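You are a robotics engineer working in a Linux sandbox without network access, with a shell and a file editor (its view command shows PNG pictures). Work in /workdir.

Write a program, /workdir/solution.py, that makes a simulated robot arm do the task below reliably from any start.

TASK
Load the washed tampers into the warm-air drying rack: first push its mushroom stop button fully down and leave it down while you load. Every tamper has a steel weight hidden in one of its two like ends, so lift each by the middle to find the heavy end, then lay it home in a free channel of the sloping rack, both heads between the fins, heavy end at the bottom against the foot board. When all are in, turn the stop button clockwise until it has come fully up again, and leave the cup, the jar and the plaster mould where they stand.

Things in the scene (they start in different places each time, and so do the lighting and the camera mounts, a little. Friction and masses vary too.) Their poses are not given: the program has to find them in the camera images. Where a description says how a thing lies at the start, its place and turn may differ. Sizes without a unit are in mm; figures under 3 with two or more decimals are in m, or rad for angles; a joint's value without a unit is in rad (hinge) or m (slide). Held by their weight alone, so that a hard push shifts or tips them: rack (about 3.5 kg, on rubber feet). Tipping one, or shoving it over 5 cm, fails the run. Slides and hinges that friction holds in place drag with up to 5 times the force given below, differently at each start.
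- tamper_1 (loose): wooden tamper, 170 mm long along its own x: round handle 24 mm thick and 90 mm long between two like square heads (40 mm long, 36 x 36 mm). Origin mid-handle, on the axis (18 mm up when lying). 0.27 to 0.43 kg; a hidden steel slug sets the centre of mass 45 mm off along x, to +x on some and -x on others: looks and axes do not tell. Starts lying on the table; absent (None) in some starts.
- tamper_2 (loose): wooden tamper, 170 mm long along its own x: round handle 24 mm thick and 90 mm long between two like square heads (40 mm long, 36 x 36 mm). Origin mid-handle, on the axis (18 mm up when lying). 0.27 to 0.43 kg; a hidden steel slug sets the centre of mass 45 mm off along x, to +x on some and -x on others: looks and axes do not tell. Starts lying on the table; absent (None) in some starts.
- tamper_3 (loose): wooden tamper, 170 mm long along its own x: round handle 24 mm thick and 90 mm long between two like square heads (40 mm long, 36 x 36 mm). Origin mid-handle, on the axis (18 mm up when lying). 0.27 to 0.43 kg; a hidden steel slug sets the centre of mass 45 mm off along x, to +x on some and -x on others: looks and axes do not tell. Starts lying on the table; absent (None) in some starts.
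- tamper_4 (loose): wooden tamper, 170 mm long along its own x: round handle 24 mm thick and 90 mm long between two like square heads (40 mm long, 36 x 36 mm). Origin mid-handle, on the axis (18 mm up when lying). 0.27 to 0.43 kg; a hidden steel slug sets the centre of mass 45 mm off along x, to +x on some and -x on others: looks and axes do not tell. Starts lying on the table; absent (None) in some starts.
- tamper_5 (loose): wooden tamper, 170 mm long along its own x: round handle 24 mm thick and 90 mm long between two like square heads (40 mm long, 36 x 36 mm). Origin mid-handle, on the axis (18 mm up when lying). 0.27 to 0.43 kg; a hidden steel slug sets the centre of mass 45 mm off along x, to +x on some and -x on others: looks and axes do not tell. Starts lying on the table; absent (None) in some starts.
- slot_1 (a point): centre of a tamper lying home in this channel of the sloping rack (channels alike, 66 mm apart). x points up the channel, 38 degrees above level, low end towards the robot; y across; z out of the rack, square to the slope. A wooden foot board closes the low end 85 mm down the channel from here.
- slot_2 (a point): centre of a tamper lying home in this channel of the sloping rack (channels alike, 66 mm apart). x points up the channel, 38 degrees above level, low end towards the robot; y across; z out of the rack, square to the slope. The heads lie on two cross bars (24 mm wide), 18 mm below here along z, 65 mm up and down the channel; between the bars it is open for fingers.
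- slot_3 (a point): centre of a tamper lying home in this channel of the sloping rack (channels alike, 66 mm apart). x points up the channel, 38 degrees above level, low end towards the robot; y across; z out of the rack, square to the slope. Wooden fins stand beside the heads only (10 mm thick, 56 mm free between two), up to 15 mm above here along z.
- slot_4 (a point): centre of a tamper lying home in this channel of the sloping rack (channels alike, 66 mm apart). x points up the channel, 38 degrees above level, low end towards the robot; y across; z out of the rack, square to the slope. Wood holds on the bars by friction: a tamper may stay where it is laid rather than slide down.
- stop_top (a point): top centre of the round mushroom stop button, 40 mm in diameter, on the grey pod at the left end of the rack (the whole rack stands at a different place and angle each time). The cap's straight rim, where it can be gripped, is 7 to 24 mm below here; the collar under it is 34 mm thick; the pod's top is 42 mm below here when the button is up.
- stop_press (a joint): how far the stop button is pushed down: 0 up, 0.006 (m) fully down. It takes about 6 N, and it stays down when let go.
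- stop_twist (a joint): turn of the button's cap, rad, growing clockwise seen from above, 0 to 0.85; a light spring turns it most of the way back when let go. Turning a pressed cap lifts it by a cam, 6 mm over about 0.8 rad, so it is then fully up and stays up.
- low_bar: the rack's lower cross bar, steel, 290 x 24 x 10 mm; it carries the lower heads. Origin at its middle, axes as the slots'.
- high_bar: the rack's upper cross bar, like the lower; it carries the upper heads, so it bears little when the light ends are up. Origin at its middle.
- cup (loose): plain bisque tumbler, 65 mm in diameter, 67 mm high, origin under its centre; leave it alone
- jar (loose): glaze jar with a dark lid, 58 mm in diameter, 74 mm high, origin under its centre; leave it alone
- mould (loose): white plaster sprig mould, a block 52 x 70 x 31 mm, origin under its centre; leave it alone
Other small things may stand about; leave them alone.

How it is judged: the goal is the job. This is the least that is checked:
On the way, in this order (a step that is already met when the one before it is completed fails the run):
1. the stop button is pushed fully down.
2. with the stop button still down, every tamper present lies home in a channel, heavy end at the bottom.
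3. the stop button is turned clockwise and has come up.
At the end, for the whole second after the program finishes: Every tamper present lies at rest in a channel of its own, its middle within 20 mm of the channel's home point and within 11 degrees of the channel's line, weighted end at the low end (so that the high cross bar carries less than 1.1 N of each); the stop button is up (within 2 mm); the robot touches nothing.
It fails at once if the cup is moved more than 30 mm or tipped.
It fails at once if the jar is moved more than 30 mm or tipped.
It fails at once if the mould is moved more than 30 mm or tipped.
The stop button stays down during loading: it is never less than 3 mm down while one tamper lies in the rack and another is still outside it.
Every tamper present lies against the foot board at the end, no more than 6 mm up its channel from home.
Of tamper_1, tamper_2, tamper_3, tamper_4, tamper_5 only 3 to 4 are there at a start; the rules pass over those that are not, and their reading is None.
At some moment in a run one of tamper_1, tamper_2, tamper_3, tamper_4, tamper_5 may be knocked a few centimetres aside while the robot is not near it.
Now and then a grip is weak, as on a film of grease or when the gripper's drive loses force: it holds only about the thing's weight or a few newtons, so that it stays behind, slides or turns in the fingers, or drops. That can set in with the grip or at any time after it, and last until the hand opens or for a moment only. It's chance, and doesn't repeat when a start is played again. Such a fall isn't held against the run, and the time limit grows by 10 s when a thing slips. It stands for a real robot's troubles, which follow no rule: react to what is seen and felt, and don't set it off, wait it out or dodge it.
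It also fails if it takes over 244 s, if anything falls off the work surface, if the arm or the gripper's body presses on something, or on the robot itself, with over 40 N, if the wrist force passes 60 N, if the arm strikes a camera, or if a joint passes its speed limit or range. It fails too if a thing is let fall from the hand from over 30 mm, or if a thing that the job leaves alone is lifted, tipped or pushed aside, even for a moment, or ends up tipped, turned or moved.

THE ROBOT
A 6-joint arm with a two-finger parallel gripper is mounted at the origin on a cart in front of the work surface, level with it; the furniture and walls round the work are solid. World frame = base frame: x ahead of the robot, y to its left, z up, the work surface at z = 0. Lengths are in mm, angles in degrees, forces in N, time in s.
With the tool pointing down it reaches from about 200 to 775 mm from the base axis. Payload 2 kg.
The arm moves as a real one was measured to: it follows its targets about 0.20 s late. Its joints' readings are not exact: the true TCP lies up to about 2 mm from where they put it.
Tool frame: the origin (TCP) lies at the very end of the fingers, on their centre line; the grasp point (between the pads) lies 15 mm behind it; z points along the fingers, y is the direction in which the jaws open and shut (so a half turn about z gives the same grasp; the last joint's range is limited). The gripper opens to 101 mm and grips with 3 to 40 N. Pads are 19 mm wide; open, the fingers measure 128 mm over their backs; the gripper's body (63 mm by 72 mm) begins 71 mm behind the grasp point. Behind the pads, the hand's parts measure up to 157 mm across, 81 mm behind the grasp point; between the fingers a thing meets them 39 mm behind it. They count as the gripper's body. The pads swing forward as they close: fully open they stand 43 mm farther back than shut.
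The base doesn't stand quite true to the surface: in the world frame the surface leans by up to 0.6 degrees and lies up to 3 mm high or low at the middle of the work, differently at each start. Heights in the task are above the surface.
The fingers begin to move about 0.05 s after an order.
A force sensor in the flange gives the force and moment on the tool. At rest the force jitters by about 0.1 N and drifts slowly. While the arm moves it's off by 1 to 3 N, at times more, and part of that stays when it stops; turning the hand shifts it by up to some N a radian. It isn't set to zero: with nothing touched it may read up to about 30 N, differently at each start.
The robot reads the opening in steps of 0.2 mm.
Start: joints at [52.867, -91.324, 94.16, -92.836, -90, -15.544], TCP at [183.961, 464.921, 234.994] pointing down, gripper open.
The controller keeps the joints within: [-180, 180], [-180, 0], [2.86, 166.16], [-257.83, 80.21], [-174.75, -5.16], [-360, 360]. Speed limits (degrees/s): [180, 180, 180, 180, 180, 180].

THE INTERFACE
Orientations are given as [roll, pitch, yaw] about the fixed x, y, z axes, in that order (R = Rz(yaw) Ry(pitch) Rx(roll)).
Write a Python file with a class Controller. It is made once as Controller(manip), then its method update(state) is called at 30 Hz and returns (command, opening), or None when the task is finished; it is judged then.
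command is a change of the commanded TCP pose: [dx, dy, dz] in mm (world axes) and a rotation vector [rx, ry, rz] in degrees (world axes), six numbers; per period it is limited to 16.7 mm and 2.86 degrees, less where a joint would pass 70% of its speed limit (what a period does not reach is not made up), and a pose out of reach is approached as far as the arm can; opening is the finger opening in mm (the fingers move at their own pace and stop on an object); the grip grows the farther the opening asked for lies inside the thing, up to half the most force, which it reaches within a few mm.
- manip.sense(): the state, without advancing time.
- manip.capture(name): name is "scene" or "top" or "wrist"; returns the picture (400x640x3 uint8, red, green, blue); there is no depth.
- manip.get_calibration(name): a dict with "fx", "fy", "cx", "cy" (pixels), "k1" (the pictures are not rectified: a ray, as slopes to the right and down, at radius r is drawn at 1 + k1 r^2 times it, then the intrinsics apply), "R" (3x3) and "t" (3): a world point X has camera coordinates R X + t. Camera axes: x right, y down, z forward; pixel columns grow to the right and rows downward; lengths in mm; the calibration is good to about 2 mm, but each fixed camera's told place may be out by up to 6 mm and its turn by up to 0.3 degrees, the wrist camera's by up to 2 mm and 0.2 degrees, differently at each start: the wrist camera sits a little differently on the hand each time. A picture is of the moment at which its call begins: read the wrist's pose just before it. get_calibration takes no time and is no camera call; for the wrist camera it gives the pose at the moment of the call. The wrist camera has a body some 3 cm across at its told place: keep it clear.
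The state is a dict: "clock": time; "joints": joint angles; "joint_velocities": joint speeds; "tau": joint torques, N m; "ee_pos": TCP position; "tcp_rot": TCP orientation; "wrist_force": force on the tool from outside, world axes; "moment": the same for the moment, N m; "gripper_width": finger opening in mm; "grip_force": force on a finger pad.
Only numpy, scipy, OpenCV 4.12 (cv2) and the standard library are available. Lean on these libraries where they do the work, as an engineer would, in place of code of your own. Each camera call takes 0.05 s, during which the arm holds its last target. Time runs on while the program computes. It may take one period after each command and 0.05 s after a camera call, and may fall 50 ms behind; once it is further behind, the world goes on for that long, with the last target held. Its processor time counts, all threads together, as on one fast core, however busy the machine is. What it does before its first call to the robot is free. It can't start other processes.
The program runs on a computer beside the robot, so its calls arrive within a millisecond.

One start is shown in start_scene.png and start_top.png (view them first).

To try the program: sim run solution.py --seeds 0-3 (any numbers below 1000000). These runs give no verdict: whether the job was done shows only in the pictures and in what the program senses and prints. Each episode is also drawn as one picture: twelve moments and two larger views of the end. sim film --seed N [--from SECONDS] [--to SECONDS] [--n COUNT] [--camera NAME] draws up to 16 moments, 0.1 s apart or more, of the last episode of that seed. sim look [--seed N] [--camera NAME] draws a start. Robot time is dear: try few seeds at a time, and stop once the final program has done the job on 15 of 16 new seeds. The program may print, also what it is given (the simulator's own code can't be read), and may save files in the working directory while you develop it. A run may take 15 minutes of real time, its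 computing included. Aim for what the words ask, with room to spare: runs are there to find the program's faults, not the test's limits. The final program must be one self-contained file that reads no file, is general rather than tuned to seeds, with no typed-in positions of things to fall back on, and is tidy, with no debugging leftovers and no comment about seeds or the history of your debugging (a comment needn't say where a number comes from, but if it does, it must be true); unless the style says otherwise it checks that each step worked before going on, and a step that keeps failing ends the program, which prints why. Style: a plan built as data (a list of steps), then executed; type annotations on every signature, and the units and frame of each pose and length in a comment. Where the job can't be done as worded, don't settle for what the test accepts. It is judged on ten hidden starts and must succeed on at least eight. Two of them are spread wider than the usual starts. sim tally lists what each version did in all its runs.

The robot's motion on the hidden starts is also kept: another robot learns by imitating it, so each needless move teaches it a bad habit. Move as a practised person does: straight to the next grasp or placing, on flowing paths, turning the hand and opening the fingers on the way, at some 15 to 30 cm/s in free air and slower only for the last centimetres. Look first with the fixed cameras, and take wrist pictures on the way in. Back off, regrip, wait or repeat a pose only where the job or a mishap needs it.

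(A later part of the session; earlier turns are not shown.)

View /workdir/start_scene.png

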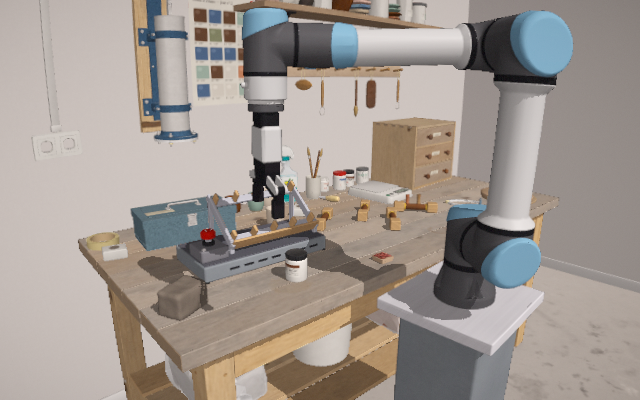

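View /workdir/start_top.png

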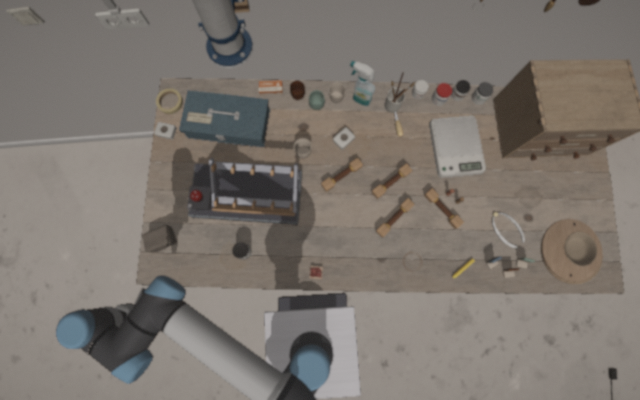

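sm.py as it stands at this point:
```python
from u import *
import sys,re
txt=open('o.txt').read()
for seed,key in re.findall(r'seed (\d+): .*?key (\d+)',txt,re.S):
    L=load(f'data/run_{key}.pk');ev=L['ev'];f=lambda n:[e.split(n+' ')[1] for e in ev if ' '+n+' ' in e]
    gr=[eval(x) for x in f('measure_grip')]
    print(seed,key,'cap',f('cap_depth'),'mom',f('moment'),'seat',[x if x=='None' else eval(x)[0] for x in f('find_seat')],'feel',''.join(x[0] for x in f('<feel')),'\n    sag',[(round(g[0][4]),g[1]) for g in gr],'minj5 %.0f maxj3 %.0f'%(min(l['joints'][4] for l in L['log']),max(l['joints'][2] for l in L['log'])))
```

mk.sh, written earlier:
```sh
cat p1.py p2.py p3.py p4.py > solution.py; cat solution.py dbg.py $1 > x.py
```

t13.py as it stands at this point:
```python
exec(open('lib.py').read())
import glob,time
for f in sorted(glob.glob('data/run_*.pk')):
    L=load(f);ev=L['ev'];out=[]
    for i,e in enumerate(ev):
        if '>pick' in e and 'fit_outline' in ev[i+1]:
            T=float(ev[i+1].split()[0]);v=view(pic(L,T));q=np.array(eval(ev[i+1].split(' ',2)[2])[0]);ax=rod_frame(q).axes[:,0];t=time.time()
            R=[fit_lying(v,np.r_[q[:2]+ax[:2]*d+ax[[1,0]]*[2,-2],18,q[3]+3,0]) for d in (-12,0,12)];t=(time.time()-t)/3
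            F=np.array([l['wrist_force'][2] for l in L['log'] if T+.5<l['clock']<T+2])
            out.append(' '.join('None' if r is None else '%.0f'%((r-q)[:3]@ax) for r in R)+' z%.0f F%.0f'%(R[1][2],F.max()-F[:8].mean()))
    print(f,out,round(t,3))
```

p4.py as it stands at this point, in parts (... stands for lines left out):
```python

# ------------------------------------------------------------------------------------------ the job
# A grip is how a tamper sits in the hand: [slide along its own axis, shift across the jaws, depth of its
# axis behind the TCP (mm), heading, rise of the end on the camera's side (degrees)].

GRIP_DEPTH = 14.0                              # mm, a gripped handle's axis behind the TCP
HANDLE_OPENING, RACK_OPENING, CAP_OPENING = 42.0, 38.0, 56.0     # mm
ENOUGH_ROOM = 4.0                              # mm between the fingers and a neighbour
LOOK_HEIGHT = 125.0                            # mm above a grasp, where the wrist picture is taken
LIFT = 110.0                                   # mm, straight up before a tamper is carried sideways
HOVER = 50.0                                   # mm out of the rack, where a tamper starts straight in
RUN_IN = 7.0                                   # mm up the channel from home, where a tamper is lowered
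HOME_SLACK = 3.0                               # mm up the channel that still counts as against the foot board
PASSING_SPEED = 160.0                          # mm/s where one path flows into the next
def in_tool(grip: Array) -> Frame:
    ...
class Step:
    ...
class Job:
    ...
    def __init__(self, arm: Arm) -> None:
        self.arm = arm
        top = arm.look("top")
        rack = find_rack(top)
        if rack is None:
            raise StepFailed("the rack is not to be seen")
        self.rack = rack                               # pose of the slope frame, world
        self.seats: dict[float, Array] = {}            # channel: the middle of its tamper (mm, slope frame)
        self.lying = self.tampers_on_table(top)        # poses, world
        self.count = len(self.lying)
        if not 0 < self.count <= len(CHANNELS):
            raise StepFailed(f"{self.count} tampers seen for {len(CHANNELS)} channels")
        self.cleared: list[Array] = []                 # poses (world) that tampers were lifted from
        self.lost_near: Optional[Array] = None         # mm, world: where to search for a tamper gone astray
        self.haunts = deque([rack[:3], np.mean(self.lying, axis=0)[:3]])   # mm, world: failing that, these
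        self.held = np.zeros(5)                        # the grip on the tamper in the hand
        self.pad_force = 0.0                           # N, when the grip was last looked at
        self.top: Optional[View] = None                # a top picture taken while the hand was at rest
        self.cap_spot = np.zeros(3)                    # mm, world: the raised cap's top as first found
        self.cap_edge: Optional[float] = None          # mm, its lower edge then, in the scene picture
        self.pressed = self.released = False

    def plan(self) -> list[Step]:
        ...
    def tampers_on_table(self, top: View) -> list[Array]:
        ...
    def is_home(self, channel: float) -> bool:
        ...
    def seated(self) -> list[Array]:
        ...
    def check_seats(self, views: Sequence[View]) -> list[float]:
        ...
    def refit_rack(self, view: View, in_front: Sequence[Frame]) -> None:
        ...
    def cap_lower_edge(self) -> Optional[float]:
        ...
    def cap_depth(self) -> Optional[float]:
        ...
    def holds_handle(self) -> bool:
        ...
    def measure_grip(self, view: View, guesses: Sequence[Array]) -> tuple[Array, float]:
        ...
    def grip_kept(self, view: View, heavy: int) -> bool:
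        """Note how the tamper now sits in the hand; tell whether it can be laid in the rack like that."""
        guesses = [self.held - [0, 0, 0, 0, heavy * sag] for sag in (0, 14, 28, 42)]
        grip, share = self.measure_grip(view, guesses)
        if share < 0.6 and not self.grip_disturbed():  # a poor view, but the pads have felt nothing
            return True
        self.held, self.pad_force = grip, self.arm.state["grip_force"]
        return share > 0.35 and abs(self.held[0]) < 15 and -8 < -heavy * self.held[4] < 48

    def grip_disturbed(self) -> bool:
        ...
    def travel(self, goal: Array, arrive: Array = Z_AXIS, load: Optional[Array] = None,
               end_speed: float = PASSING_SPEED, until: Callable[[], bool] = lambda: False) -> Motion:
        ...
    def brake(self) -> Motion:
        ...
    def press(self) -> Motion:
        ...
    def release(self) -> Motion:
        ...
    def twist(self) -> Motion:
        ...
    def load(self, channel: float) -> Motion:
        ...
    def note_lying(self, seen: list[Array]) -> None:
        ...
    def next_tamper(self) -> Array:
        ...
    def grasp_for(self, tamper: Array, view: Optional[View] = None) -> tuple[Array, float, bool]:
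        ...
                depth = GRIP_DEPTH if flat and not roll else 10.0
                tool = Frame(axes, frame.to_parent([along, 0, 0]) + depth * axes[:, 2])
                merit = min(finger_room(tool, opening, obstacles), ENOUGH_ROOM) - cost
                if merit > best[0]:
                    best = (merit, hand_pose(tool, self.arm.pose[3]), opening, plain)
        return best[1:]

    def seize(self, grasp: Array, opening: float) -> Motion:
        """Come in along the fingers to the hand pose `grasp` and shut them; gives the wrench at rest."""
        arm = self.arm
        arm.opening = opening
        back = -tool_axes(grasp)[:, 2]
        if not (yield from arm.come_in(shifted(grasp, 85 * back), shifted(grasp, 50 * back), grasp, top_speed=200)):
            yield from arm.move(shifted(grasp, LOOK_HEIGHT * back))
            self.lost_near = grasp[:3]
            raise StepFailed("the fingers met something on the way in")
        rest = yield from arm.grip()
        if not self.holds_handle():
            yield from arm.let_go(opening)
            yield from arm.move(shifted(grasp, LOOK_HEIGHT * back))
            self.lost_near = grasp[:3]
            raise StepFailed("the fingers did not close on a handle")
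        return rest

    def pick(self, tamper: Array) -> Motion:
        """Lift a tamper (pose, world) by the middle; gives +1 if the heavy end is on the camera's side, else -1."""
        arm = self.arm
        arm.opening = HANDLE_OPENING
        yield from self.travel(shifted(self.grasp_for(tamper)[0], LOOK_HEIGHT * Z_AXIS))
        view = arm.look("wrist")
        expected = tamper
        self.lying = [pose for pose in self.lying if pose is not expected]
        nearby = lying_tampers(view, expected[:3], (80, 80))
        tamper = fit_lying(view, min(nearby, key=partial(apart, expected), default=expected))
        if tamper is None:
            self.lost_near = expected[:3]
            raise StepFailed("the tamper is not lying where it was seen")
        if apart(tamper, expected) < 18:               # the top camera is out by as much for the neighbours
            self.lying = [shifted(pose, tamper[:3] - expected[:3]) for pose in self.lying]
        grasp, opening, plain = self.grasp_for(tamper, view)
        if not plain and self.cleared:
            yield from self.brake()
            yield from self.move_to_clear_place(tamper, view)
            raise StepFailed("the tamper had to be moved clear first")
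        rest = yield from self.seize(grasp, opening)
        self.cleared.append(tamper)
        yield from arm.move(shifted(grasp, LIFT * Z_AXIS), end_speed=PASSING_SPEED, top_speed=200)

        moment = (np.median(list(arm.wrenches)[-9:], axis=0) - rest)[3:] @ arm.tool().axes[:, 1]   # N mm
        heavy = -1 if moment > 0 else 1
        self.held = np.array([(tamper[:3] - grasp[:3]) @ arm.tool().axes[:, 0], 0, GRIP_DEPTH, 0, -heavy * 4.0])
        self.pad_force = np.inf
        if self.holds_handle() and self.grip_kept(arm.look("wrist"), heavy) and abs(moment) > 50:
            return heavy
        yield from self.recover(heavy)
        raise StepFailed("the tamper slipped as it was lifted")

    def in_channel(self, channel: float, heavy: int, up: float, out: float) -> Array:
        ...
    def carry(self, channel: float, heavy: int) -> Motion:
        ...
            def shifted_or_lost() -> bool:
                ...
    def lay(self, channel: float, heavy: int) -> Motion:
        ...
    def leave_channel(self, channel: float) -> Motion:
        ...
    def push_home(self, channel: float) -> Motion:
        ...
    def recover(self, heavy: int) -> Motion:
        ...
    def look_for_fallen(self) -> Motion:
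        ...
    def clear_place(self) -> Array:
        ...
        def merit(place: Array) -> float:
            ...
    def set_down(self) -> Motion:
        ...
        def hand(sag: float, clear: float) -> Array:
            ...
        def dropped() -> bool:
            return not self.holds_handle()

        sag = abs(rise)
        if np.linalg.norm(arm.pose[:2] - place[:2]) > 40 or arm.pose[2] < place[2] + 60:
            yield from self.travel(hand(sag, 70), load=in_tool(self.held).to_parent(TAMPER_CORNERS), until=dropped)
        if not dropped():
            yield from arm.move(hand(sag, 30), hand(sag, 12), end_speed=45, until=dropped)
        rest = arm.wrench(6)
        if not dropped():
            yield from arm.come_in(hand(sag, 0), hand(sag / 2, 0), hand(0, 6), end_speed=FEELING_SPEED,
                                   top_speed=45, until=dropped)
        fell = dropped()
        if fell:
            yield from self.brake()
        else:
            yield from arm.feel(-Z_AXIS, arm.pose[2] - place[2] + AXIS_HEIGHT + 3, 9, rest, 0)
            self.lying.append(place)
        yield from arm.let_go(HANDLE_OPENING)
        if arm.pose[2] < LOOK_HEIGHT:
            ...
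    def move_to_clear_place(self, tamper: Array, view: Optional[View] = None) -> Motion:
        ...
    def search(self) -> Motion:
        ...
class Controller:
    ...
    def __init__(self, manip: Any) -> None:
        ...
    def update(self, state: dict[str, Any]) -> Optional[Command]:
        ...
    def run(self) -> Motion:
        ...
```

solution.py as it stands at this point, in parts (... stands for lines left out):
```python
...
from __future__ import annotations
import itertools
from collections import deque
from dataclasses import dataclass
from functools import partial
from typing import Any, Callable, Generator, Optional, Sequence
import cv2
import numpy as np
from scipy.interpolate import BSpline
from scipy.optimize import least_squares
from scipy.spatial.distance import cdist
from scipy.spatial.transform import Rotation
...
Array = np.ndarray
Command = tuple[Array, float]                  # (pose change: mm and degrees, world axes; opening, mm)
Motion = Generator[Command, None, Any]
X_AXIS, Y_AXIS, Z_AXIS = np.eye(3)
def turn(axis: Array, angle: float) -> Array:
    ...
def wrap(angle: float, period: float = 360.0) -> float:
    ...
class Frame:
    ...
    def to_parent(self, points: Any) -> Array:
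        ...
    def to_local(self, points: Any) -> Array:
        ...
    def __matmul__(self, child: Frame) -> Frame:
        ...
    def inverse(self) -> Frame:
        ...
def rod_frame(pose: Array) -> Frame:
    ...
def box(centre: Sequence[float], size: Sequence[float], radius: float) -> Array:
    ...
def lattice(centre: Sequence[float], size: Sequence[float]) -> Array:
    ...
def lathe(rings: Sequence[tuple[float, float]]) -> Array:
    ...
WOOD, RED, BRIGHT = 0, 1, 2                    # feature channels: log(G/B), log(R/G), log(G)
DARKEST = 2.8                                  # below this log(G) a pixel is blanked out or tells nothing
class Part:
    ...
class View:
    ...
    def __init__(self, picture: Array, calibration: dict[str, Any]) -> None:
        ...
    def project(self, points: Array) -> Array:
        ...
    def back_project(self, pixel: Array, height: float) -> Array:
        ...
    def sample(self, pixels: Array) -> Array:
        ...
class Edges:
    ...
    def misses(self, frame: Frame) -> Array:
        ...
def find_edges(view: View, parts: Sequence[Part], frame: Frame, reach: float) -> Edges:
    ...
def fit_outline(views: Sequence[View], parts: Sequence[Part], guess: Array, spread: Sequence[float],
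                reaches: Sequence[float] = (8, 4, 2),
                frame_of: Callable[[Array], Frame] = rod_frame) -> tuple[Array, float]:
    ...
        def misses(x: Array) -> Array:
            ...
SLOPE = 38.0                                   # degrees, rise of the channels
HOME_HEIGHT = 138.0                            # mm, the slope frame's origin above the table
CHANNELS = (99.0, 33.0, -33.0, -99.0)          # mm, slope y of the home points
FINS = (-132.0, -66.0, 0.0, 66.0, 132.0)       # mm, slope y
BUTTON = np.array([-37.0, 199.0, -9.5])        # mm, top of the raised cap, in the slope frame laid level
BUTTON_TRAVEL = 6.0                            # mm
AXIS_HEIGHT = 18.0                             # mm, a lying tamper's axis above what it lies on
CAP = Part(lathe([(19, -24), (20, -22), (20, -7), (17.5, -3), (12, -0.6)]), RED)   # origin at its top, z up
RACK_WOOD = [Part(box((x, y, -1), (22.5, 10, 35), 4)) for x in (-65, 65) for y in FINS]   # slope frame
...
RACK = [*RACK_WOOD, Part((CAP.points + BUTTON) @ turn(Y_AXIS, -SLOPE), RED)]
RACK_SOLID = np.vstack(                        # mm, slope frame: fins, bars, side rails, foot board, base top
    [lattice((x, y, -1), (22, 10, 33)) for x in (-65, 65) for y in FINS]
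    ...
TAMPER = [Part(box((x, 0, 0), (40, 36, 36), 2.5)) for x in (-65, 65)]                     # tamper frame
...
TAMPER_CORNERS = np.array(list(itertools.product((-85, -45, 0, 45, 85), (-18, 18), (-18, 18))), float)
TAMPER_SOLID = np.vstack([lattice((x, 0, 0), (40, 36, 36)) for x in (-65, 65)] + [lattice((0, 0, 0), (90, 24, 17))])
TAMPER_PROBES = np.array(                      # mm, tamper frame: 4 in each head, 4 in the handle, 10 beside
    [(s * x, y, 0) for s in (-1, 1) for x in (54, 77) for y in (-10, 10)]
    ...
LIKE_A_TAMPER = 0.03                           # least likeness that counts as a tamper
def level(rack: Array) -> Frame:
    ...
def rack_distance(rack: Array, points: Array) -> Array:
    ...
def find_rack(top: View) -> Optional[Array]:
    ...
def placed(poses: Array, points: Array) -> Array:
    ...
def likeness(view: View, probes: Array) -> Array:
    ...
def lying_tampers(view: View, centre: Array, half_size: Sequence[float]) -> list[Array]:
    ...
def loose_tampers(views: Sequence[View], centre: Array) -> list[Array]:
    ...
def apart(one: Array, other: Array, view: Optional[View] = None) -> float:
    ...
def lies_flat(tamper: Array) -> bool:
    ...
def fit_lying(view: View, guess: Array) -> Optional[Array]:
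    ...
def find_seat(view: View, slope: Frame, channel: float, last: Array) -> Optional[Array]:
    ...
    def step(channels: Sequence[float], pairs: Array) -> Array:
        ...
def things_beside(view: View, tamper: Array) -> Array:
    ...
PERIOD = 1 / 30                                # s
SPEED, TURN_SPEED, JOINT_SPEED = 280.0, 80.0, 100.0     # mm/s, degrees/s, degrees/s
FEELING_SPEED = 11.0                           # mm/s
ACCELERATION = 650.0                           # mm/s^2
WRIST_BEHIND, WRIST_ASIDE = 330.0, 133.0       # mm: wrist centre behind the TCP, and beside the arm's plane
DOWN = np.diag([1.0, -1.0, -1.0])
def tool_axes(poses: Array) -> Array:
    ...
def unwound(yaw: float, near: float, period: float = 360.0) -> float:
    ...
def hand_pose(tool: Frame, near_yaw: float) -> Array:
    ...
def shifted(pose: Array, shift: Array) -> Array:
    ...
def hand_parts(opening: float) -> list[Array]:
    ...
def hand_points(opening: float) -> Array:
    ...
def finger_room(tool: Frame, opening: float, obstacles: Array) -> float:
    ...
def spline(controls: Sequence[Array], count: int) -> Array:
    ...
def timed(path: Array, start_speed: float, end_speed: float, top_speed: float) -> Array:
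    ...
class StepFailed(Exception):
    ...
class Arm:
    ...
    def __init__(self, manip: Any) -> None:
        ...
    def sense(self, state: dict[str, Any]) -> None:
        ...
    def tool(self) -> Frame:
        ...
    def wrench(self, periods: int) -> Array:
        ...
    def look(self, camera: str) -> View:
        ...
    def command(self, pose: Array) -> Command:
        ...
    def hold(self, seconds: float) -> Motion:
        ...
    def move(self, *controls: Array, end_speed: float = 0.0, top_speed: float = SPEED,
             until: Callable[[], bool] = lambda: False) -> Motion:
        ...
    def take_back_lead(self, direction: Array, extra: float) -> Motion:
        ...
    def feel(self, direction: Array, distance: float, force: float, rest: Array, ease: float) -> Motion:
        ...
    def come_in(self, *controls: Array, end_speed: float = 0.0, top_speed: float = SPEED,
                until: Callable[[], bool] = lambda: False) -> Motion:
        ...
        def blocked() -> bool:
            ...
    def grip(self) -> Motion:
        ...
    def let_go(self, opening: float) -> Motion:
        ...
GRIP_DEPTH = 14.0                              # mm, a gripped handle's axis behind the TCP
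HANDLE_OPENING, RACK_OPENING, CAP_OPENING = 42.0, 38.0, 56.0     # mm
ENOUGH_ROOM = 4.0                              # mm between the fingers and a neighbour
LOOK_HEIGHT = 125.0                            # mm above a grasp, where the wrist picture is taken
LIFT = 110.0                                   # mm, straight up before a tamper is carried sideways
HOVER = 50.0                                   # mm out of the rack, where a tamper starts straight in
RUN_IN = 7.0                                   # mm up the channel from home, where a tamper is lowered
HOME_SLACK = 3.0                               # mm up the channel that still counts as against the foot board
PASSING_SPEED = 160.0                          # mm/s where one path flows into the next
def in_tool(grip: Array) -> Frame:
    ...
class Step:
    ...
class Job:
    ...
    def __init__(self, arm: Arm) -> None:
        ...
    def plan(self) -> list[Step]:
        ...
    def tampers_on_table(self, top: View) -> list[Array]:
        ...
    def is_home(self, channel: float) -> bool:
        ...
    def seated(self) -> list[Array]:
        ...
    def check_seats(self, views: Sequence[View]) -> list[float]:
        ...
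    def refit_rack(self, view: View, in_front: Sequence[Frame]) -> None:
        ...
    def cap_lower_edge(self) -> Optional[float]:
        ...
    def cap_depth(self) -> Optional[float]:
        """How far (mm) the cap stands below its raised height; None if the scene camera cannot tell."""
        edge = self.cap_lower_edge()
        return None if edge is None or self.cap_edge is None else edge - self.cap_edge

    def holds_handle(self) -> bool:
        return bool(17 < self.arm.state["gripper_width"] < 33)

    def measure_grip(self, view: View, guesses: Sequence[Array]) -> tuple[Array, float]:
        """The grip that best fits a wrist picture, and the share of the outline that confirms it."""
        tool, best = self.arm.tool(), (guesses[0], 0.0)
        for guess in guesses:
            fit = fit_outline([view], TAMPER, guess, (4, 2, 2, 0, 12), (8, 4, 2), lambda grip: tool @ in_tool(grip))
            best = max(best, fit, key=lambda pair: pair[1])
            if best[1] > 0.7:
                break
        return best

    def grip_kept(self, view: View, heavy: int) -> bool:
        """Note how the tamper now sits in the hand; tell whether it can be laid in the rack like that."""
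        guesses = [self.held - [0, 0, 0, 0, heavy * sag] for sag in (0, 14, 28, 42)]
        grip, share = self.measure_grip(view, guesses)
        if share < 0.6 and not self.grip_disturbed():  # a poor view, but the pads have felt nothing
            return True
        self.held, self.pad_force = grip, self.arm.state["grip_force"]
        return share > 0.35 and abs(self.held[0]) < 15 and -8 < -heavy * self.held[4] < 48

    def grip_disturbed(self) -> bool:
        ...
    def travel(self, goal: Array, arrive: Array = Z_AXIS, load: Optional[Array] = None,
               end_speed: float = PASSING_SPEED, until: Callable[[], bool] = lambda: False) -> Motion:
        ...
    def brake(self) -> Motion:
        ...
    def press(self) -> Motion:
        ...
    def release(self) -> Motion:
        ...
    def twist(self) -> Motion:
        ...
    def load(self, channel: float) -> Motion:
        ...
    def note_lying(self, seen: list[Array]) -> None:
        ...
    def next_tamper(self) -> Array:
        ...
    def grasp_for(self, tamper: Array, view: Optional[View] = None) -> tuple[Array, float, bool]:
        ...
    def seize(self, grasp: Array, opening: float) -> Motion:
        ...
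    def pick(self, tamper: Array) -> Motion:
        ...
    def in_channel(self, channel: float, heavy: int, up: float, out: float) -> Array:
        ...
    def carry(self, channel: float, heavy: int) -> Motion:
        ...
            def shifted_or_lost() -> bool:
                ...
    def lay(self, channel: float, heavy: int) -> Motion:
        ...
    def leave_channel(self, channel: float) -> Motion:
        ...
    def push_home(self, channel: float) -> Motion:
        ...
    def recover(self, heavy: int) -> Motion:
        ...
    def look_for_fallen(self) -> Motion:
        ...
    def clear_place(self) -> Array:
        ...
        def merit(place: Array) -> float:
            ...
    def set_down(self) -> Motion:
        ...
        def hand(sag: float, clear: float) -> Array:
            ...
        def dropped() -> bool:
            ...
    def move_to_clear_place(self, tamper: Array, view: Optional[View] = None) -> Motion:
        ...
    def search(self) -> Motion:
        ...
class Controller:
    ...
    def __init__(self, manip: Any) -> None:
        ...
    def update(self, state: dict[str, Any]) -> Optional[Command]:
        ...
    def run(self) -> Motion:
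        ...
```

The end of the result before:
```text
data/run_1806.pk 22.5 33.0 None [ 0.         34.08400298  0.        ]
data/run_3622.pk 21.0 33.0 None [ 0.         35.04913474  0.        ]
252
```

```bash
cd /workdir; cat > t20.py <<'E'
exec(open('lib.py').read())
import glob
for f in sorted(glob.glob('data/run_*.pk')):
    L=load(f);ev=L['ev']
    for i,e in enumerate(ev):
        if ' moment' in e:
            t=float(e.split()[0]);g=[x for x in ev[i:i+12] if 'measure_grip' in x]
            lg=[l for l in L['log'] if t-1.3<l['clock']<t+.1]
            gf=np.array([l['grip_force'] for l in lg]);w=np.array([l['gripper_width'] for l in lg])
            s=eval(g[0].split(' ',2)[2])[0] if g else None
            print(f[9:-3],e,s,'F',gf[-25::6].round(1),'w',w[-25::12].round(1))
E
python3 t20.py
```

```text
1061 8.6 moment 164 [0.2, -1.2, 13.7, 0.0, 3.3] F [ 0.3 17.9 18.2 18.2 18.2] w [24.3 22.9 22.9]
1061 17.2 moment 162 [0.3, -1.3, 13.9, 0.0, 3.2] F [ 0.  17.3 18.2 18.2 18.2] w [28.5 22.9 22.9]
1061 25.5 moment 140 [0.5, -1.4, 13.6, 0.0, 1.0] F [ 0.  17.2 18.2 18.2 18.2] w [28.5 22.9 22.9]
1061 37.1 moment -170 [-0.6, -0.8, 13.8, 0.0, -5.0] F [ 0.  17.8 18.1 18.2 18.2] w [28.5 22.9 22.9]
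1806 8.9 moment 169 [0.4, 0.2, 13.6, 0.0, 2.5] F [17.  17.9 18.2 18.2 18.2] w [23.1 22.9 22.9]
1806 17.7 moment 179 [-0.6, 0.2, 13.8, 0.0, 19.4] F [ 0.  17.9 18.2 18.4 18.5] w [28.5 22.9 22.9]
1806 32.4 moment 168 [-0.0, 0.4, 13.8, 0.0, 1.3] F [ 1.6 17.8 18.1 18.2 18.2] w [24.3 22.9 22.9]
1896 8.9 moment 184 [0.5, 1.5, 13.3, 0.0, 5.5] F [16.8 17.9 18.2 18.2 18.3] w [23.1 22.9 22.9]
1896 17.7 moment -141 [-0.1, 1.2, 13.8, 0.0, -4.9] F [ 0.1 17.8 18.1 18.1 18.1] w [24.3 22.9 22.9]
1896 27.1 moment 108 [-0.1, 1.7, 13.4, 0.0, -0.8] F [ 0.  17.3 18.1 18.1 18.1] w [28.5 22.9 22.9]
1896 37.6 moment -163 [-0.0, 1.1, 13.7, 0.0, -9.4] F [ 0.  17.6 18.2 18.2 18.2] w [28.5 22.9 22.9]
2683 8.6 moment -150 [0.0, -0.6, 13.8, 0.0, -5.9] F [ 0.  17.5 18.1 18.1 18.1] w [28.5 22.9 22.9]
2683 17.6 moment -128 [-0.1, -0.8, 13.8, 0.0, -7.1] F [ 0.  18.2 18.1 18.1 18.1] w [28.5 22.9 22.9]
2683 25.7 moment 169 [-1.2, -1.0, 13.6, 0.0, 8.5] F [ 0.  17.6 17.8 18.2 18.2] w [28.5 22.9 22.9]
2683 43.5 moment -133 [-0.1, -0.8, 13.8, 0.0, -4.8] F [ 0.  17.6 18.1 18.1 18.1] w [28.5 23.1 23.1]
3622 8.8 moment 133 [-0.4, 0.3, 13.5, 0.0, 0.2] F [18.1 17.9 18.1 18.1 18.1] w [22.9 22.9 22.9]
3622 16.8 moment 157 [-1.7, 0.3, 13.7, 0.0, 29.8] F [17.3 18.  18.2 18.9 18.9] w [23.1 22.9 22.9]
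3622 30.0 moment 148 [-1.0, -0.1, 13.6, 0.0, 1.8] F [ 0.  17.6 18.1 18.1 18.1] w [28.5 22.9 22.9]
7061 8.7 moment -156 [0.4, -1.0, 13.7, 0.0, -11.3] F [ 1.  17.9 18.2 18.2 18.2] w [24.3 22.9 22.9]
7061 18.1 moment 143 [2.0, -1.4, 13.7, 0.0, 1.4] F [17.8 17.9 18.1 18.1 18.2] w [23.1 23.1 23.1]
7061 28.7 moment -154 [0.2, -0.9, 13.9, 0.0, -5.3] F [17.  17.9 18.2 18.2 18.2] w [23.1 22.9 22.9]
7061 38.2 moment 136 [-1.2, -1.1, 13.9, 0.0, 0.7] F [ 0.  17.5 18.1 18.1 18.1] w [28.5 22.9 22.9]
7921 8.8 moment 167 [-0.2, -0.1, 13.0, 0.0, -0.3] F [ 0.  17.5 18.2 18.2 18.2] w [28.5 22.9 22.9]
7921 17.4 moment 131 [0.1, 0.2, 13.2, 0.0, -1.5] F [18.2 17.9 18.1 18.1 18.2] w [22.9 22.9 22.9]
7921 26.1 moment 147 [-0.3, 0.4, 13.7, 0.0, -4.2] F [ 0.  17.5 18.2 18.2 18.2] w [28.5 22.9 22.9]
8325 8.4 moment -144 [-0.3, 0.4, 13.8, 0.0, -4.7] F [ 1.1 17.8 18.1 18.1 18.1] w [24.3 22.9 22.9]
8325 17.9 moment 114 [0.1, 0.7, 13.3, 0.0, -0.1] F [18.1 17.9 18.1 18.1 18.1] w [22.9 22.9 22.9]
8325 27.1 moment -138 [-0.6, 0.4, 13.8, 0.0, -4.3] F [ 1.2 17.8 18.1 18.1 18.1] w [24.3 22.9 22.9]
8325 36.2 moment -166 [-0.5, 0.2, 13.8, 0.0, -4.7] F [ 0.2 17.8 18.1 18.1 18.1] w [24.3 22.9 22.9]
9285 8.9 moment 177 [0.0, 0.7, 13.4, 0.0, 0.8] F [17.3 17.9 18.2 18.2 18.3] w [23.1 22.9 22.9]
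9285 18.4 moment -173 [-2.1, -0.1, 13.8, 0.0, -5.3] F [18.2 17.9 18.2 18.2 18.3] w [22.9 22.9 22.9]
9285 27.5 moment 150 [0.5, -0.6, 13.6, 0.0, 0.8] F [ 0.  17.5 18.1 18.1 18.1] w [28.5 22.9 22.9]
9285 37.8 moment -172 [-2.6, -0.2, 13.8, 0.0, -4.4] F [ 0.  17.4 18.2 18.2 18.2] w [28.5 22.9 22.9]
```

```bash
cd /workdir; cat hack.py cases.json; python3 - <<'E'
exec(open('ed.py').read())
sub('p4.py',
"""ENOUGH_ROOM = 4.0 ""","""OFF_MIDDLE = 15.0                              # mm towards the heavy end, to regrip a tamper that swung down
ENOUGH_ROOM = 4.0 """,
"""        self.held = np.zeros(5)   ""","""        self.heavy_head: Optional[Array] = None        # mm, world: where one that swung down was put back
        self.held = np.zeros(5)   """,
"""abs(self.held[0]) < 15 and""","""-12 - OFF_MIDDLE < heavy * self.held[0] < 15 and""",
"""        grasp, opening, plain = self.grasp_for(tamper, view)
        if not plain""","""        grasp, opening, plain = self.grasp_for(self.place_to_hold(tamper), view)
        if not plain""",
"""    def seize(self""","""    def place_to_hold(self, tamper: Array) -> Array:
        \"\"\"A tamper's pose (world); moved towards its heavy end if it swung down when held by the middle.\"\"\"
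        frame = rod_frame(tamper)
        for end in (-1, 1) if self.heavy_head is not None else ():
            if np.linalg.norm(frame.to_parent(65 * end * X_AXIS) - self.heavy_head) < 30:
                return shifted(tamper, end * OFF_MIDDLE * frame.axes[:, 0])
        return tamper

    def seize(self""",
"""            self.lying.append(place)
""","""            self.lying.append(place)
            self.heavy_head = place[:3] + 65 * way if sag > 35 else None
""")
E
awk 'length>120' p4.py
```

```text
import json
CASES=json.load(open('/workdir/cases.json'))
H={'t0':None,'over':False}
def HACK(s,st,r):
    if s.key not in CASES: return r
    if CASES[s.key]=='short':
        if not H['over']:
            H['over']=True; f=find_seat; n=[0]
            def fs(*a):
                r=f(*a); n[0]+=1
                return r+[5,0,0] if n[0] in (2,6) else r
            globals()['find_seat']=fs
        return r
    tag,nth,delay,dur,o=CASES[s.key]
    if H['t0'] is None:
        hit=[e for e in LOG['ev'] if e.endswith(tag)]
        if len(hit)>nth: H['t0']=float(hit[nth].split()[0])+delay
    if H['t0'] is None or H['over'] or st['clock']<H['t0']: return r
    if r[1]>0 and H.get('on') or st['clock']>H['t0']+dur: H['over']=True; return r
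    if r[1]==0: H['on']=True; return r[0],o
    return r
{"1061":[">carry",2,1.6,0.35,45],"2683":[">carry",2,1.6,0.35,45]}
```

```bash
cd /workdir; cat > hack2.py <<'E'
H={'o':21.0}
def HACK(s,st,r):
    last=[e.split()[1] for e in LOG['ev'] if e.split()[1] in ('>pick','>release','>press')]
    if r[1]==0 and last and last[-1]=='>pick':
        if st['gripper_width']<24.5 and st['grip_force']>3: H['o']+=0.015*(st['grip_force']-13.0)
        return r[0],H['o']
    return r
E
sh mk.sh hack2.py; sim run x.py --seeds 211,215 | tee o.txt; python3 sm.py; python3 t20.py | grep -E '^(3622|1806)'
```

```text
seed 211: ran (68.06 s, 0.29 s of it while the program computed)
  peaks (forces smoothed over 0.04 s; joint_speed as a share of its limit): {'wrist_N': 32.43, 'joint_speed': 0.48}
  printed:
    key 3622
    14.2 s, load channel 2: the tamper slipped as it was lifted
    21.9 s, load channel 2: the tamper slipped as it was lifted
    29.1 s, load channel 2: the tamper slipped as it was lifted
    45.5 s, load channel 3: the tamper slipped as it was lifted
    all tampers are loaded and the stop button is up
seed 215: ran (53.42 s)
  peaks (forces smoothed over 0.04 s; joint_speed as a share of its limit): {'wrist_N': 30.03, 'joint_speed': 0.47}
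  printed:
    key 1806
    14.1 s, load channel 2: the tamper slipped as it was lifted
    29.8 s, load channel 3: the tamper slipped as it was lifted
    all tampers are loaded and the stop button is up
seed 211 drawn, picture: /workdir/pics/film_73_211.png
seed 215 drawn, picture: /workdir/pics/film_73_215.png
2 run
211 3622 cap ['7.15', '0.09'] mom ['-11', '-11', '167', '81', '72', '116', '-122'] seat [-0.5, 0.0, 0.5, 0.0, 0.0, 0.0] feel TTTTTTTTTT 
    sag [(-18, 0.17), (-42, 0.25), (-12, 0.07), (-61, 0.32), (34, 0.97), (37, 0.88), (0, 0.94), (0, 0.91), (50, 0.6), (52, 0.68), (28, 0.93), (28, 0.91), (28, 0.71), (-43, 0.73), (-46, 0.82), (-46, 0.6)] minj5 -92 maxj3 127
215 1806 cap ['8.00', '0.36'] mom ['8', '104', '92', '115', '-114'] seat [-0.5, -0.5, -0.5, 0.0, 0.5, 0.5] feel TTTTTTTT 
    sag [(44, 0.16), (54, 0.27), (0, 0.85), (0, 0.89), (0, 0.89), (0, 0.89), (48, 0.85), (47, 0.77), (1, 0.76), (1, 0.85), (0, 0.78), (-43, 0.82), (-44, 0.76), (-45, 0.72), (-44, 0.69)] minj5 -92 maxj3 142
1806 8.9 moment 8 [-3.0, -0.0, 14.7, 0.0, 43.6] F [17.  17.5  7.   0.   0. ] w [23.1 22.3 21.4]
1806 16.5 moment 104 [15.9, 0.2, 13.7, 0.0, -0.5] F [ 0.  17.7 18.2 18.2 14.3] w [28.5 22.9 23.2]
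1806 25.6 moment 92 [0.5, 0.2, 11.4, 0.0, 48.5] F [12.3 13.  13.1 13.8 14.6] w [23.2 23.2 23.2]
1806 32.1 moment 115 [15.3, 0.3, 13.8, 0.0, 1.3] F [ 1.  13.6 13.5 13.5 13.5] w [24.3 23.2 23.2]
1806 41.6 moment -114 [0.1, 0.0, 13.2, 0.0, -43.1] F [ 0.  12.9 13.1 13.5 14.3] w [28.5 23.2 23.2]
3622 8.8 moment -11 [-0.2, 0.1, 14.0, 0.0, -18.4] F [18.1 15.7  3.9  0.   0. ] w [22.9 22.  20.9]
3622 16.6 moment -11 [-11.9, 3.1, 13.8, 0.0, -11.8] F [ 0.  17.9  8.1  0.   0. ] w [28.5 23.4 20.7]
3622 24.4 moment 167 [-17.3, 0.2, 13.8, 0.0, 34.1] F [18.2 17.8 18.  18.6 17.4] w [22.9 22.9 23.1]
3622 31.5 moment 81 [15.6, 0.2, 13.7, 0.0, -0.3] F [ 0.9 13.2 13.3 13.3 13.3] w [24.3 23.2 23.2]
3622 39.6 moment 72 [-2.2, 0.2, 13.7, 0.0, 50.2] F [ 1.7 12.9 13.1 13.5 14.8] w [23.9 23.2 23.2]
3622 47.8 moment 116 [13.7, 0.3, 13.5, 0.0, 27.5] F [13.  13.3 13.3 13.7 13.7] w [23.2 23.2 23.2]
3622 56.1 moment -122 [0.2, 0.4, 13.2, 0.0, -43.3] F [ 0.  12.7 13.  13.4 14.1] w [28.5 23.2 23.2]
```

```bash
cd /workdir; python3 - <<'E'
exec(open('ed.py').read())
between('p4.py',"        frame = rod_frame(tamper)\n        for end in (-1, 1) if","    def seize",'''        if self.heavy_head is None:
            return tamper
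        frame = rod_frame(tamper)
        along, across, _ = frame.to_local(self.heavy_head)
        swung = np.hypot(abs(along) - 65, across) < 30
        return shifted(tamper, np.sign(along) * OFF_MIDDLE * frame.axes[:, 0]) if swung else tamper

''')
E
sh mk.sh; awk 'length>120' solution.py; python3 -m pyflakes solution.py; grep -nEi 'seed|debug|open\(|pickle' solution.py
python3 - <<'E'
import ast,numpy as np,types
src=open('/workdir/solution.py').read();t=ast.parse(src)
for n in ast.walk(t):
    if isinstance(n,ast.FunctionDef):
        if n.returns is None or any(a.annotation is None and a.arg!='self' for a in n.args.args+n.args.kwonlyargs): print('unannotated',n.name)
import sys;sys.path.insert(0,'/workdir');import solution as S
for h,T in (([565,0,18],[500,2,18,3,0]),([565,0,18],[500,2,18,183,0]),([565,0,18],[500,60,18,3,0])):
    print(S.Job.place_to_hold(types.SimpleNamespace(heavy_head=np.array(h,float)),np.array(T,float)).round(1))
E
sim run solution.py --seeds 300-307 | tee f4.txt | grep -v drawn
```

```text
[515.    2.8  18.    3.    0. ]
[515.    2.8  18.  183.    0. ]
[500.  60.  18.   3.   0.]
seed 300: ran (52.3 s)
  peaks (forces smoothed over 0.04 s; joint_speed as a share of its limit): {'wrist_N': 22.83, 'joint_speed': 0.46}
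  printed:
    9.6 s, load channel 1: the tamper slipped as it was lifted
    all tampers are loaded and the stop button is up
seed 301: ran (51.35 s)
  peaks (forces smoothed over 0.04 s; joint_speed as a share of its limit): {'wrist_N': 23.74, 'joint_speed': 0.51}
  printed:
    all tampers are loaded and the stop button is up
seed 302: ran (49.25 s)
  peaks (forces smoothed over 0.04 s; joint_speed as a share of its limit): {'wrist_N': 22.31, 'joint_speed': 0.51}
  printed:
    all tampers are loaded and the stop button is up
seed 303: ran (50.22 s)
  peaks (forces smoothed over 0.04 s; joint_speed as a share of its limit): {'wrist_N': 21.12, 'joint_speed': 0.52}
  printed:
    all tampers are loaded and the stop button is up
seed 304: ran (50.65 s)
  peaks (forces smoothed over 0.04 s; joint_speed as a share of its limit): {'wrist_N': 24.13, 'joint_speed': 0.54}
  printed:
    all tampers are loaded and the stop button is up
seed 305: ran (48.22 s)
  peaks (forces smoothed over 0.04 s; joint_speed as a share of its limit): {'wrist_N': 21.8, 'joint_speed': 0.45}
  printed:
    all tampers are loaded and the stop button is up
seed 306: ran (45.15 s)
  peaks (forces smoothed over 0.04 s; joint_speed as a share of its limit): {'wrist_N': 30.26, 'joint_speed': 0.48}
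  printed:
    all tampers are loaded and the stop button is up
seed 307: ran (48.35 s, 0.07 s of it while the program computed)
  peaks (forces smoothed over 0.04 s; joint_speed as a share of its limit): {'wrist_N': 25.66, 'joint_speed': 0.5}
  printed:
    all tampers are loaded and the stop button is up
8 run
```

```bash
cd /workdir; sim run solution.py --seeds 308-315 | tee f5.txt | grep -v drawn; sim tally | tail -5; python3 - <<'E'
import cv2,glob,numpy as np
I=[]
for s in range(300,316):
    im=cv2.imread(sorted(glob.glob(f'pics/film_*_{s}.png'))[-1])
    a=im[675:,:600].copy();b=im[675:,600:]
    c=np.hstack([cv2.resize(a,(400,300)),cv2.resize(b[90:390,60:560],(500,300))]);cv2.putText(c,str(s),(5,40),0,1,(0,255,255),2);I.append(c)
for k in range(2):
    J=I[8*k:8*k+8];cv2.imwrite(f'e{k}.png',np.vstack([np.hstack(J[i:i+2]) for i in range(0,8,2)]))
E
```

View /workdir/e0.png

View /workdir/e1.png

```text
seed 308: ran (48.1 s, 0.05 s of it while the program computed)
  peaks (forces smoothed over 0.04 s; joint_speed as a share of its limit): {'wrist_N': 22.02, 'joint_speed': 0.49}
  printed:
    all tampers are loaded and the stop button is up
seed 309: ran (50.13 s)
  peaks (forces smoothed over 0.04 s; joint_speed as a share of its limit): {'wrist_N': 21.28, 'joint_speed': 0.51}
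  printed:
    18.0 s, load channel 2: the tamper slipped as it was lifted
    all tampers are loaded and the stop button is up
seed 310: ran (40.05 s)
  peaks (forces smoothed over 0.04 s; joint_speed as a share of its limit): {'wrist_N': 24.85, 'joint_speed': 0.5}
  printed:
    all tampers are loaded and the stop button is up
seed 311: ran (39.47 s)
  peaks (forces smoothed over 0.04 s; joint_speed as a share of its limit): {'wrist_N': 30.91, 'joint_speed': 0.5}
  printed:
    all tampers are loaded and the stop button is up
seed 312: ran (49.25 s)
  peaks (forces smoothed over 0.04 s; joint_speed as a share of its limit): {'wrist_N': 25.08, 'joint_speed': 0.5}
  printed:
    all tampers are loaded and the stop button is up
seed 313: ran (51.53 s)
  peaks (forces smoothed over 0.04 s; joint_speed as a share of its limit): {'wrist_N': 28.04, 'joint_speed': 0.51}
  printed:
    27.2 s, load channel 3: the tamper slipped as it was lifted
    all tampers are loaded and the stop button is up
seed 314: ran (38.93 s)
  peaks (forces smoothed over 0.04 s; joint_speed as a share of its limit): {'wrist_N': 22.36, 'joint_speed': 0.51}
  printed:
    all tampers are loaded and the stop button is up
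seed 315: ran (47.34 s, 0.06 s of it while the program computed)
  peaks (forces smoothed over 0.04 s; joint_speed as a share of its limit): {'wrist_N': 22.14, 'joint_speed': 0.49}
  printed:
    all tampers are loaded and the stop button is up
8 run
version 11, x.py: 6 runs, on seeds 1,10,100-103; peak wrist force 39 N, highest fall 108 mm, largest shift of a thing to be left alone 0 mm
version 12, x.py: 6 runs, on seeds 100,102-103,211-212,215; peak wrist force 33 N, highest fall 0 mm, largest shift of a thing to be left alone 0 mm
version 13, solution.py: 16 runs, on seeds 200-215; peak wrist force 32 N, highest fall 5 mm, largest shift of a thing to be left alone 0 mm
version 14, x.py: 2 runs, on seeds 211,215; peak wrist force 32 N, highest fall 0 mm, largest shift of a thing to be left alone 0 mm
version 15, solution.py as it stands: 16 runs, on seeds 300-315; peak wrist force 31 N, highest fall 0 mm, largest shift of a thing to be left alone 0 mm
```

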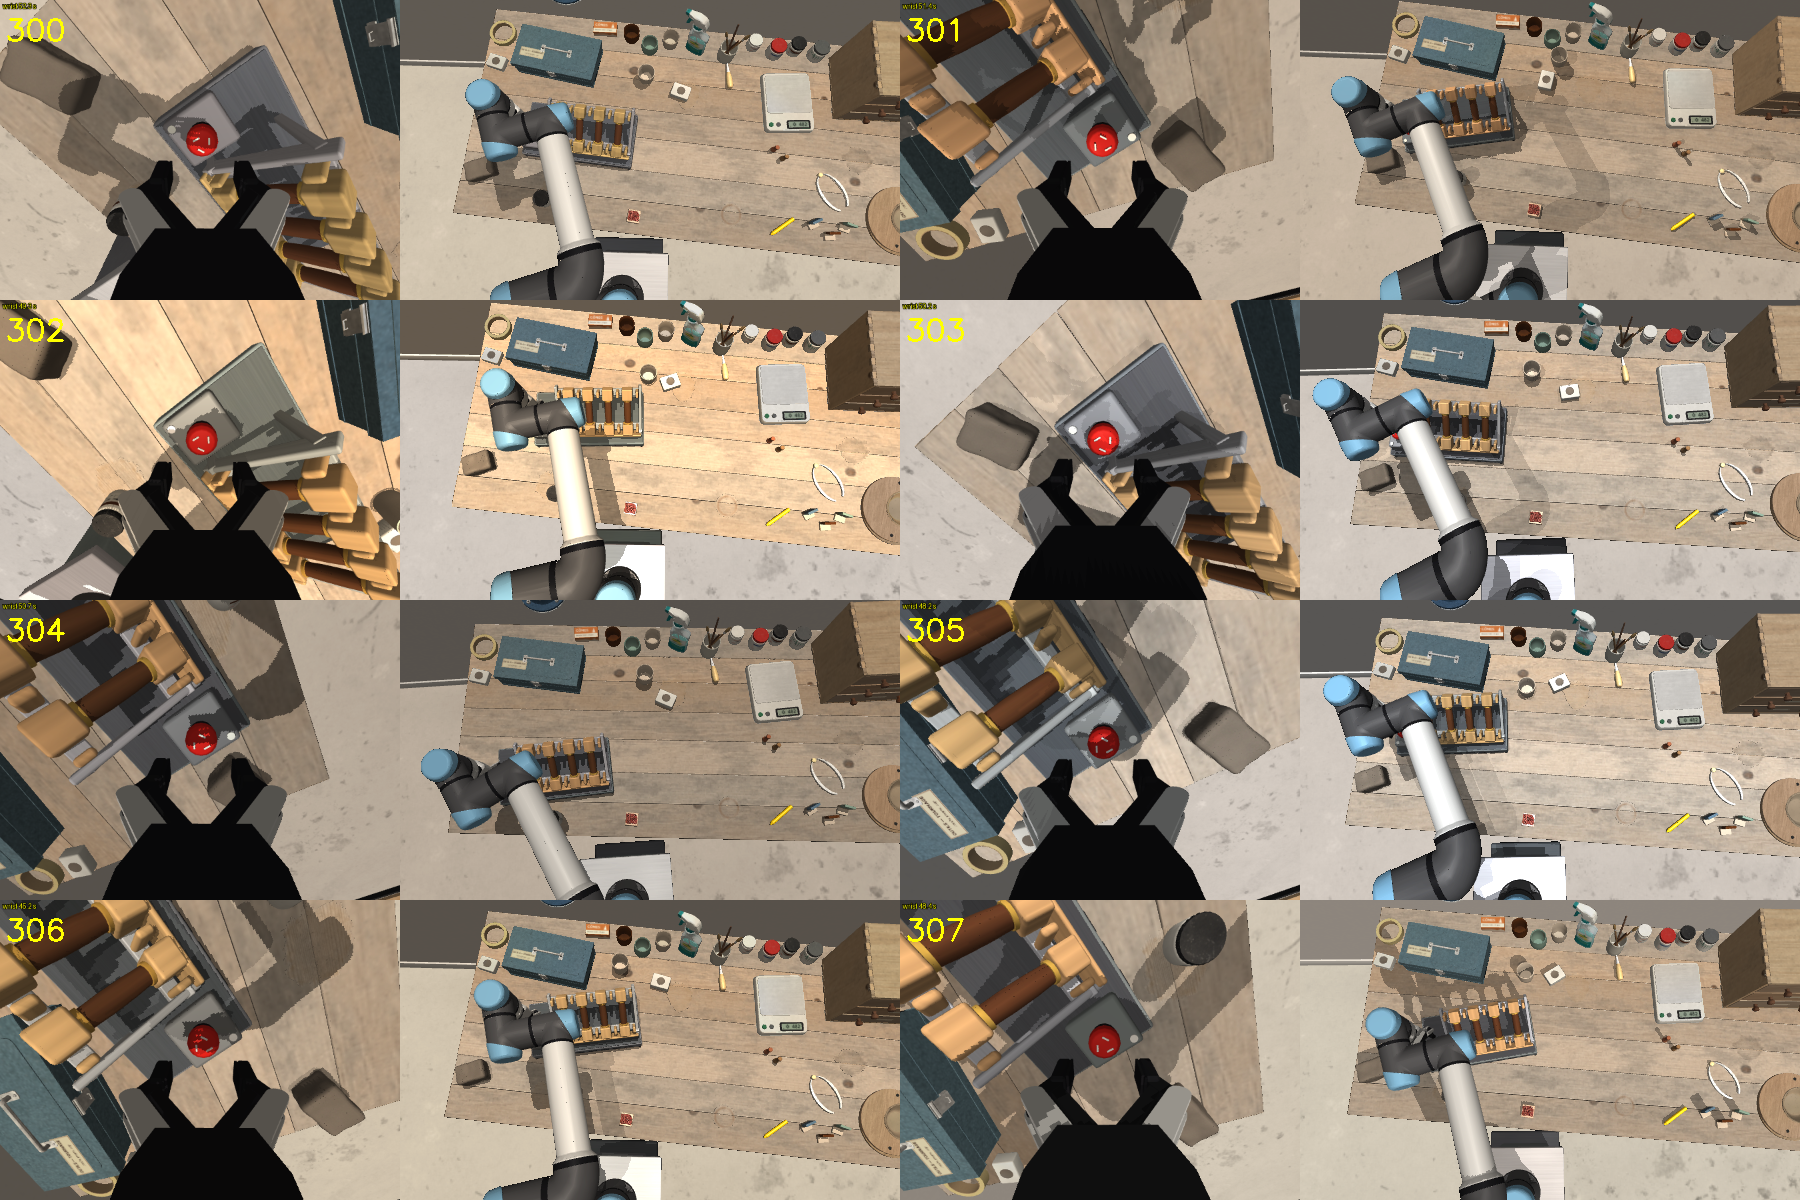

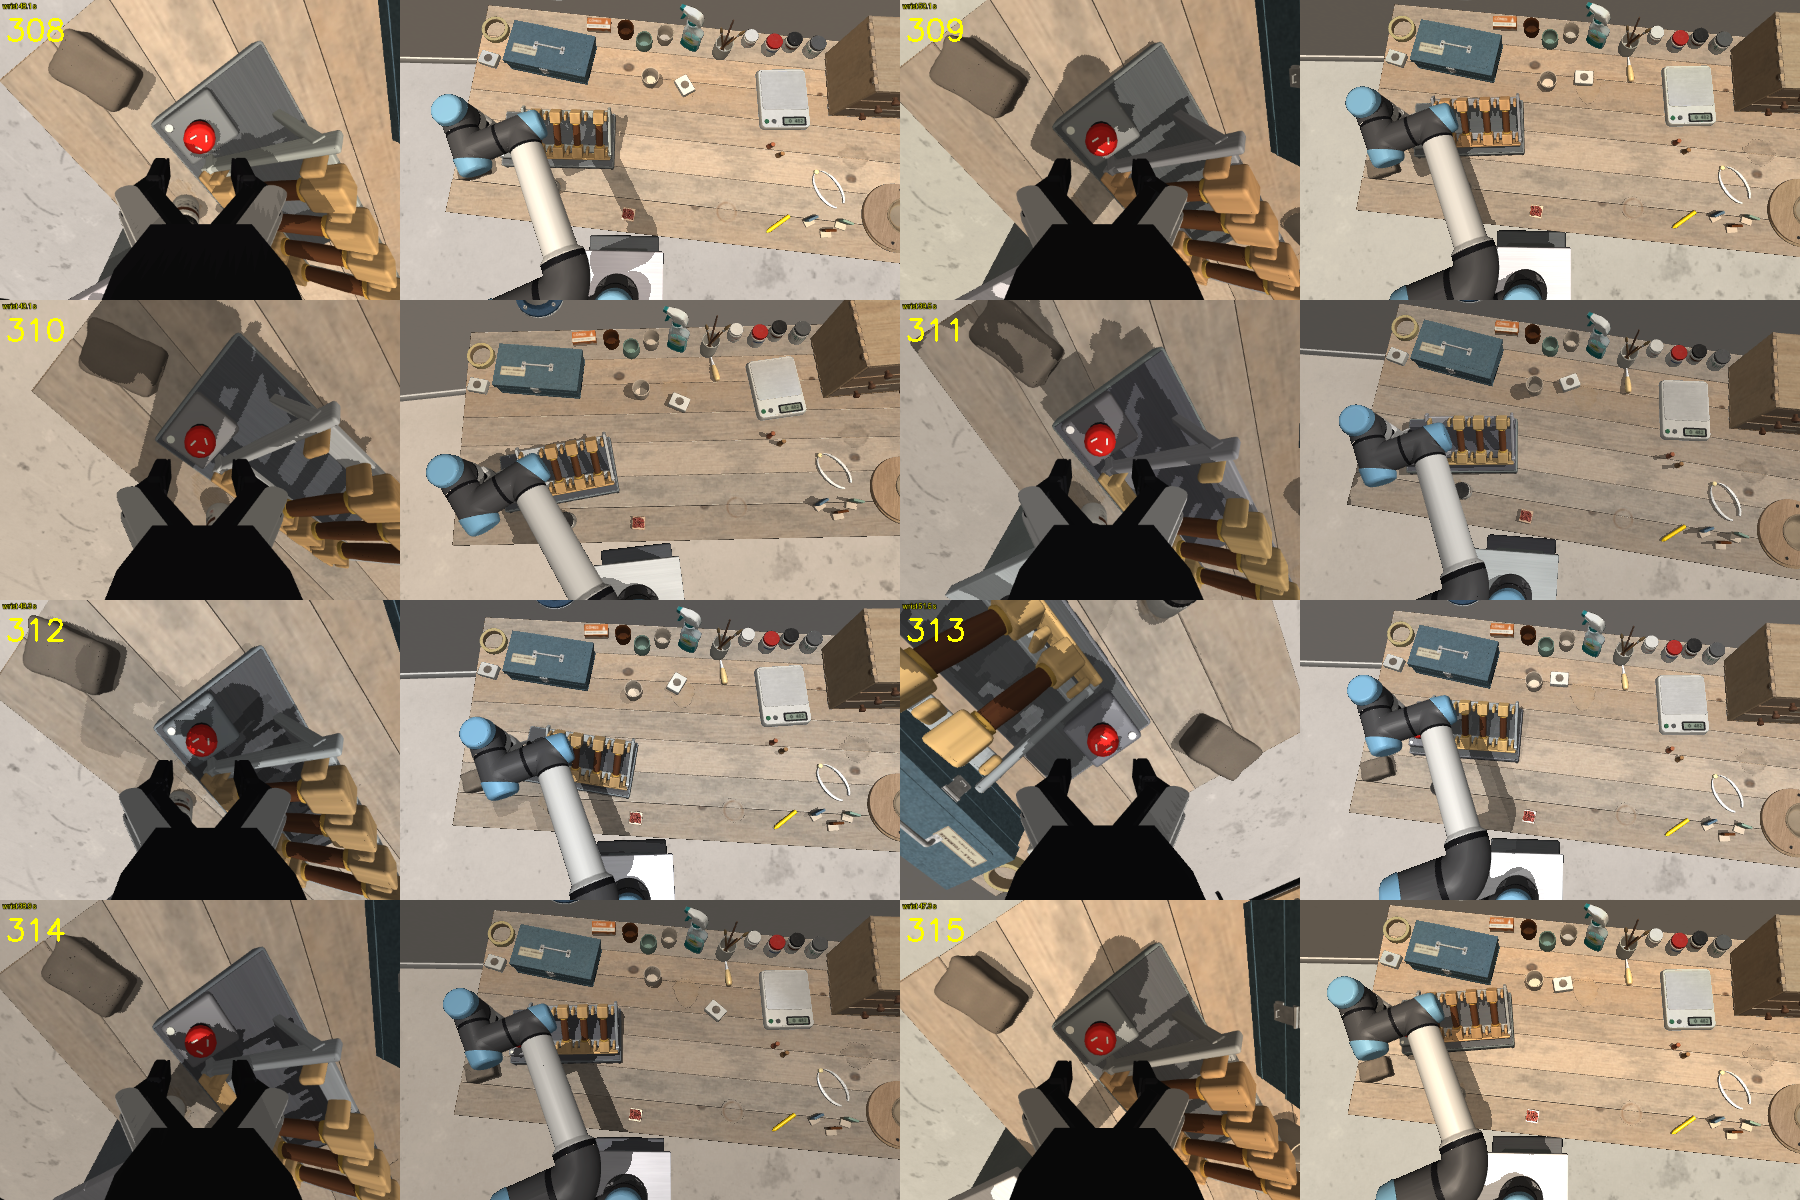

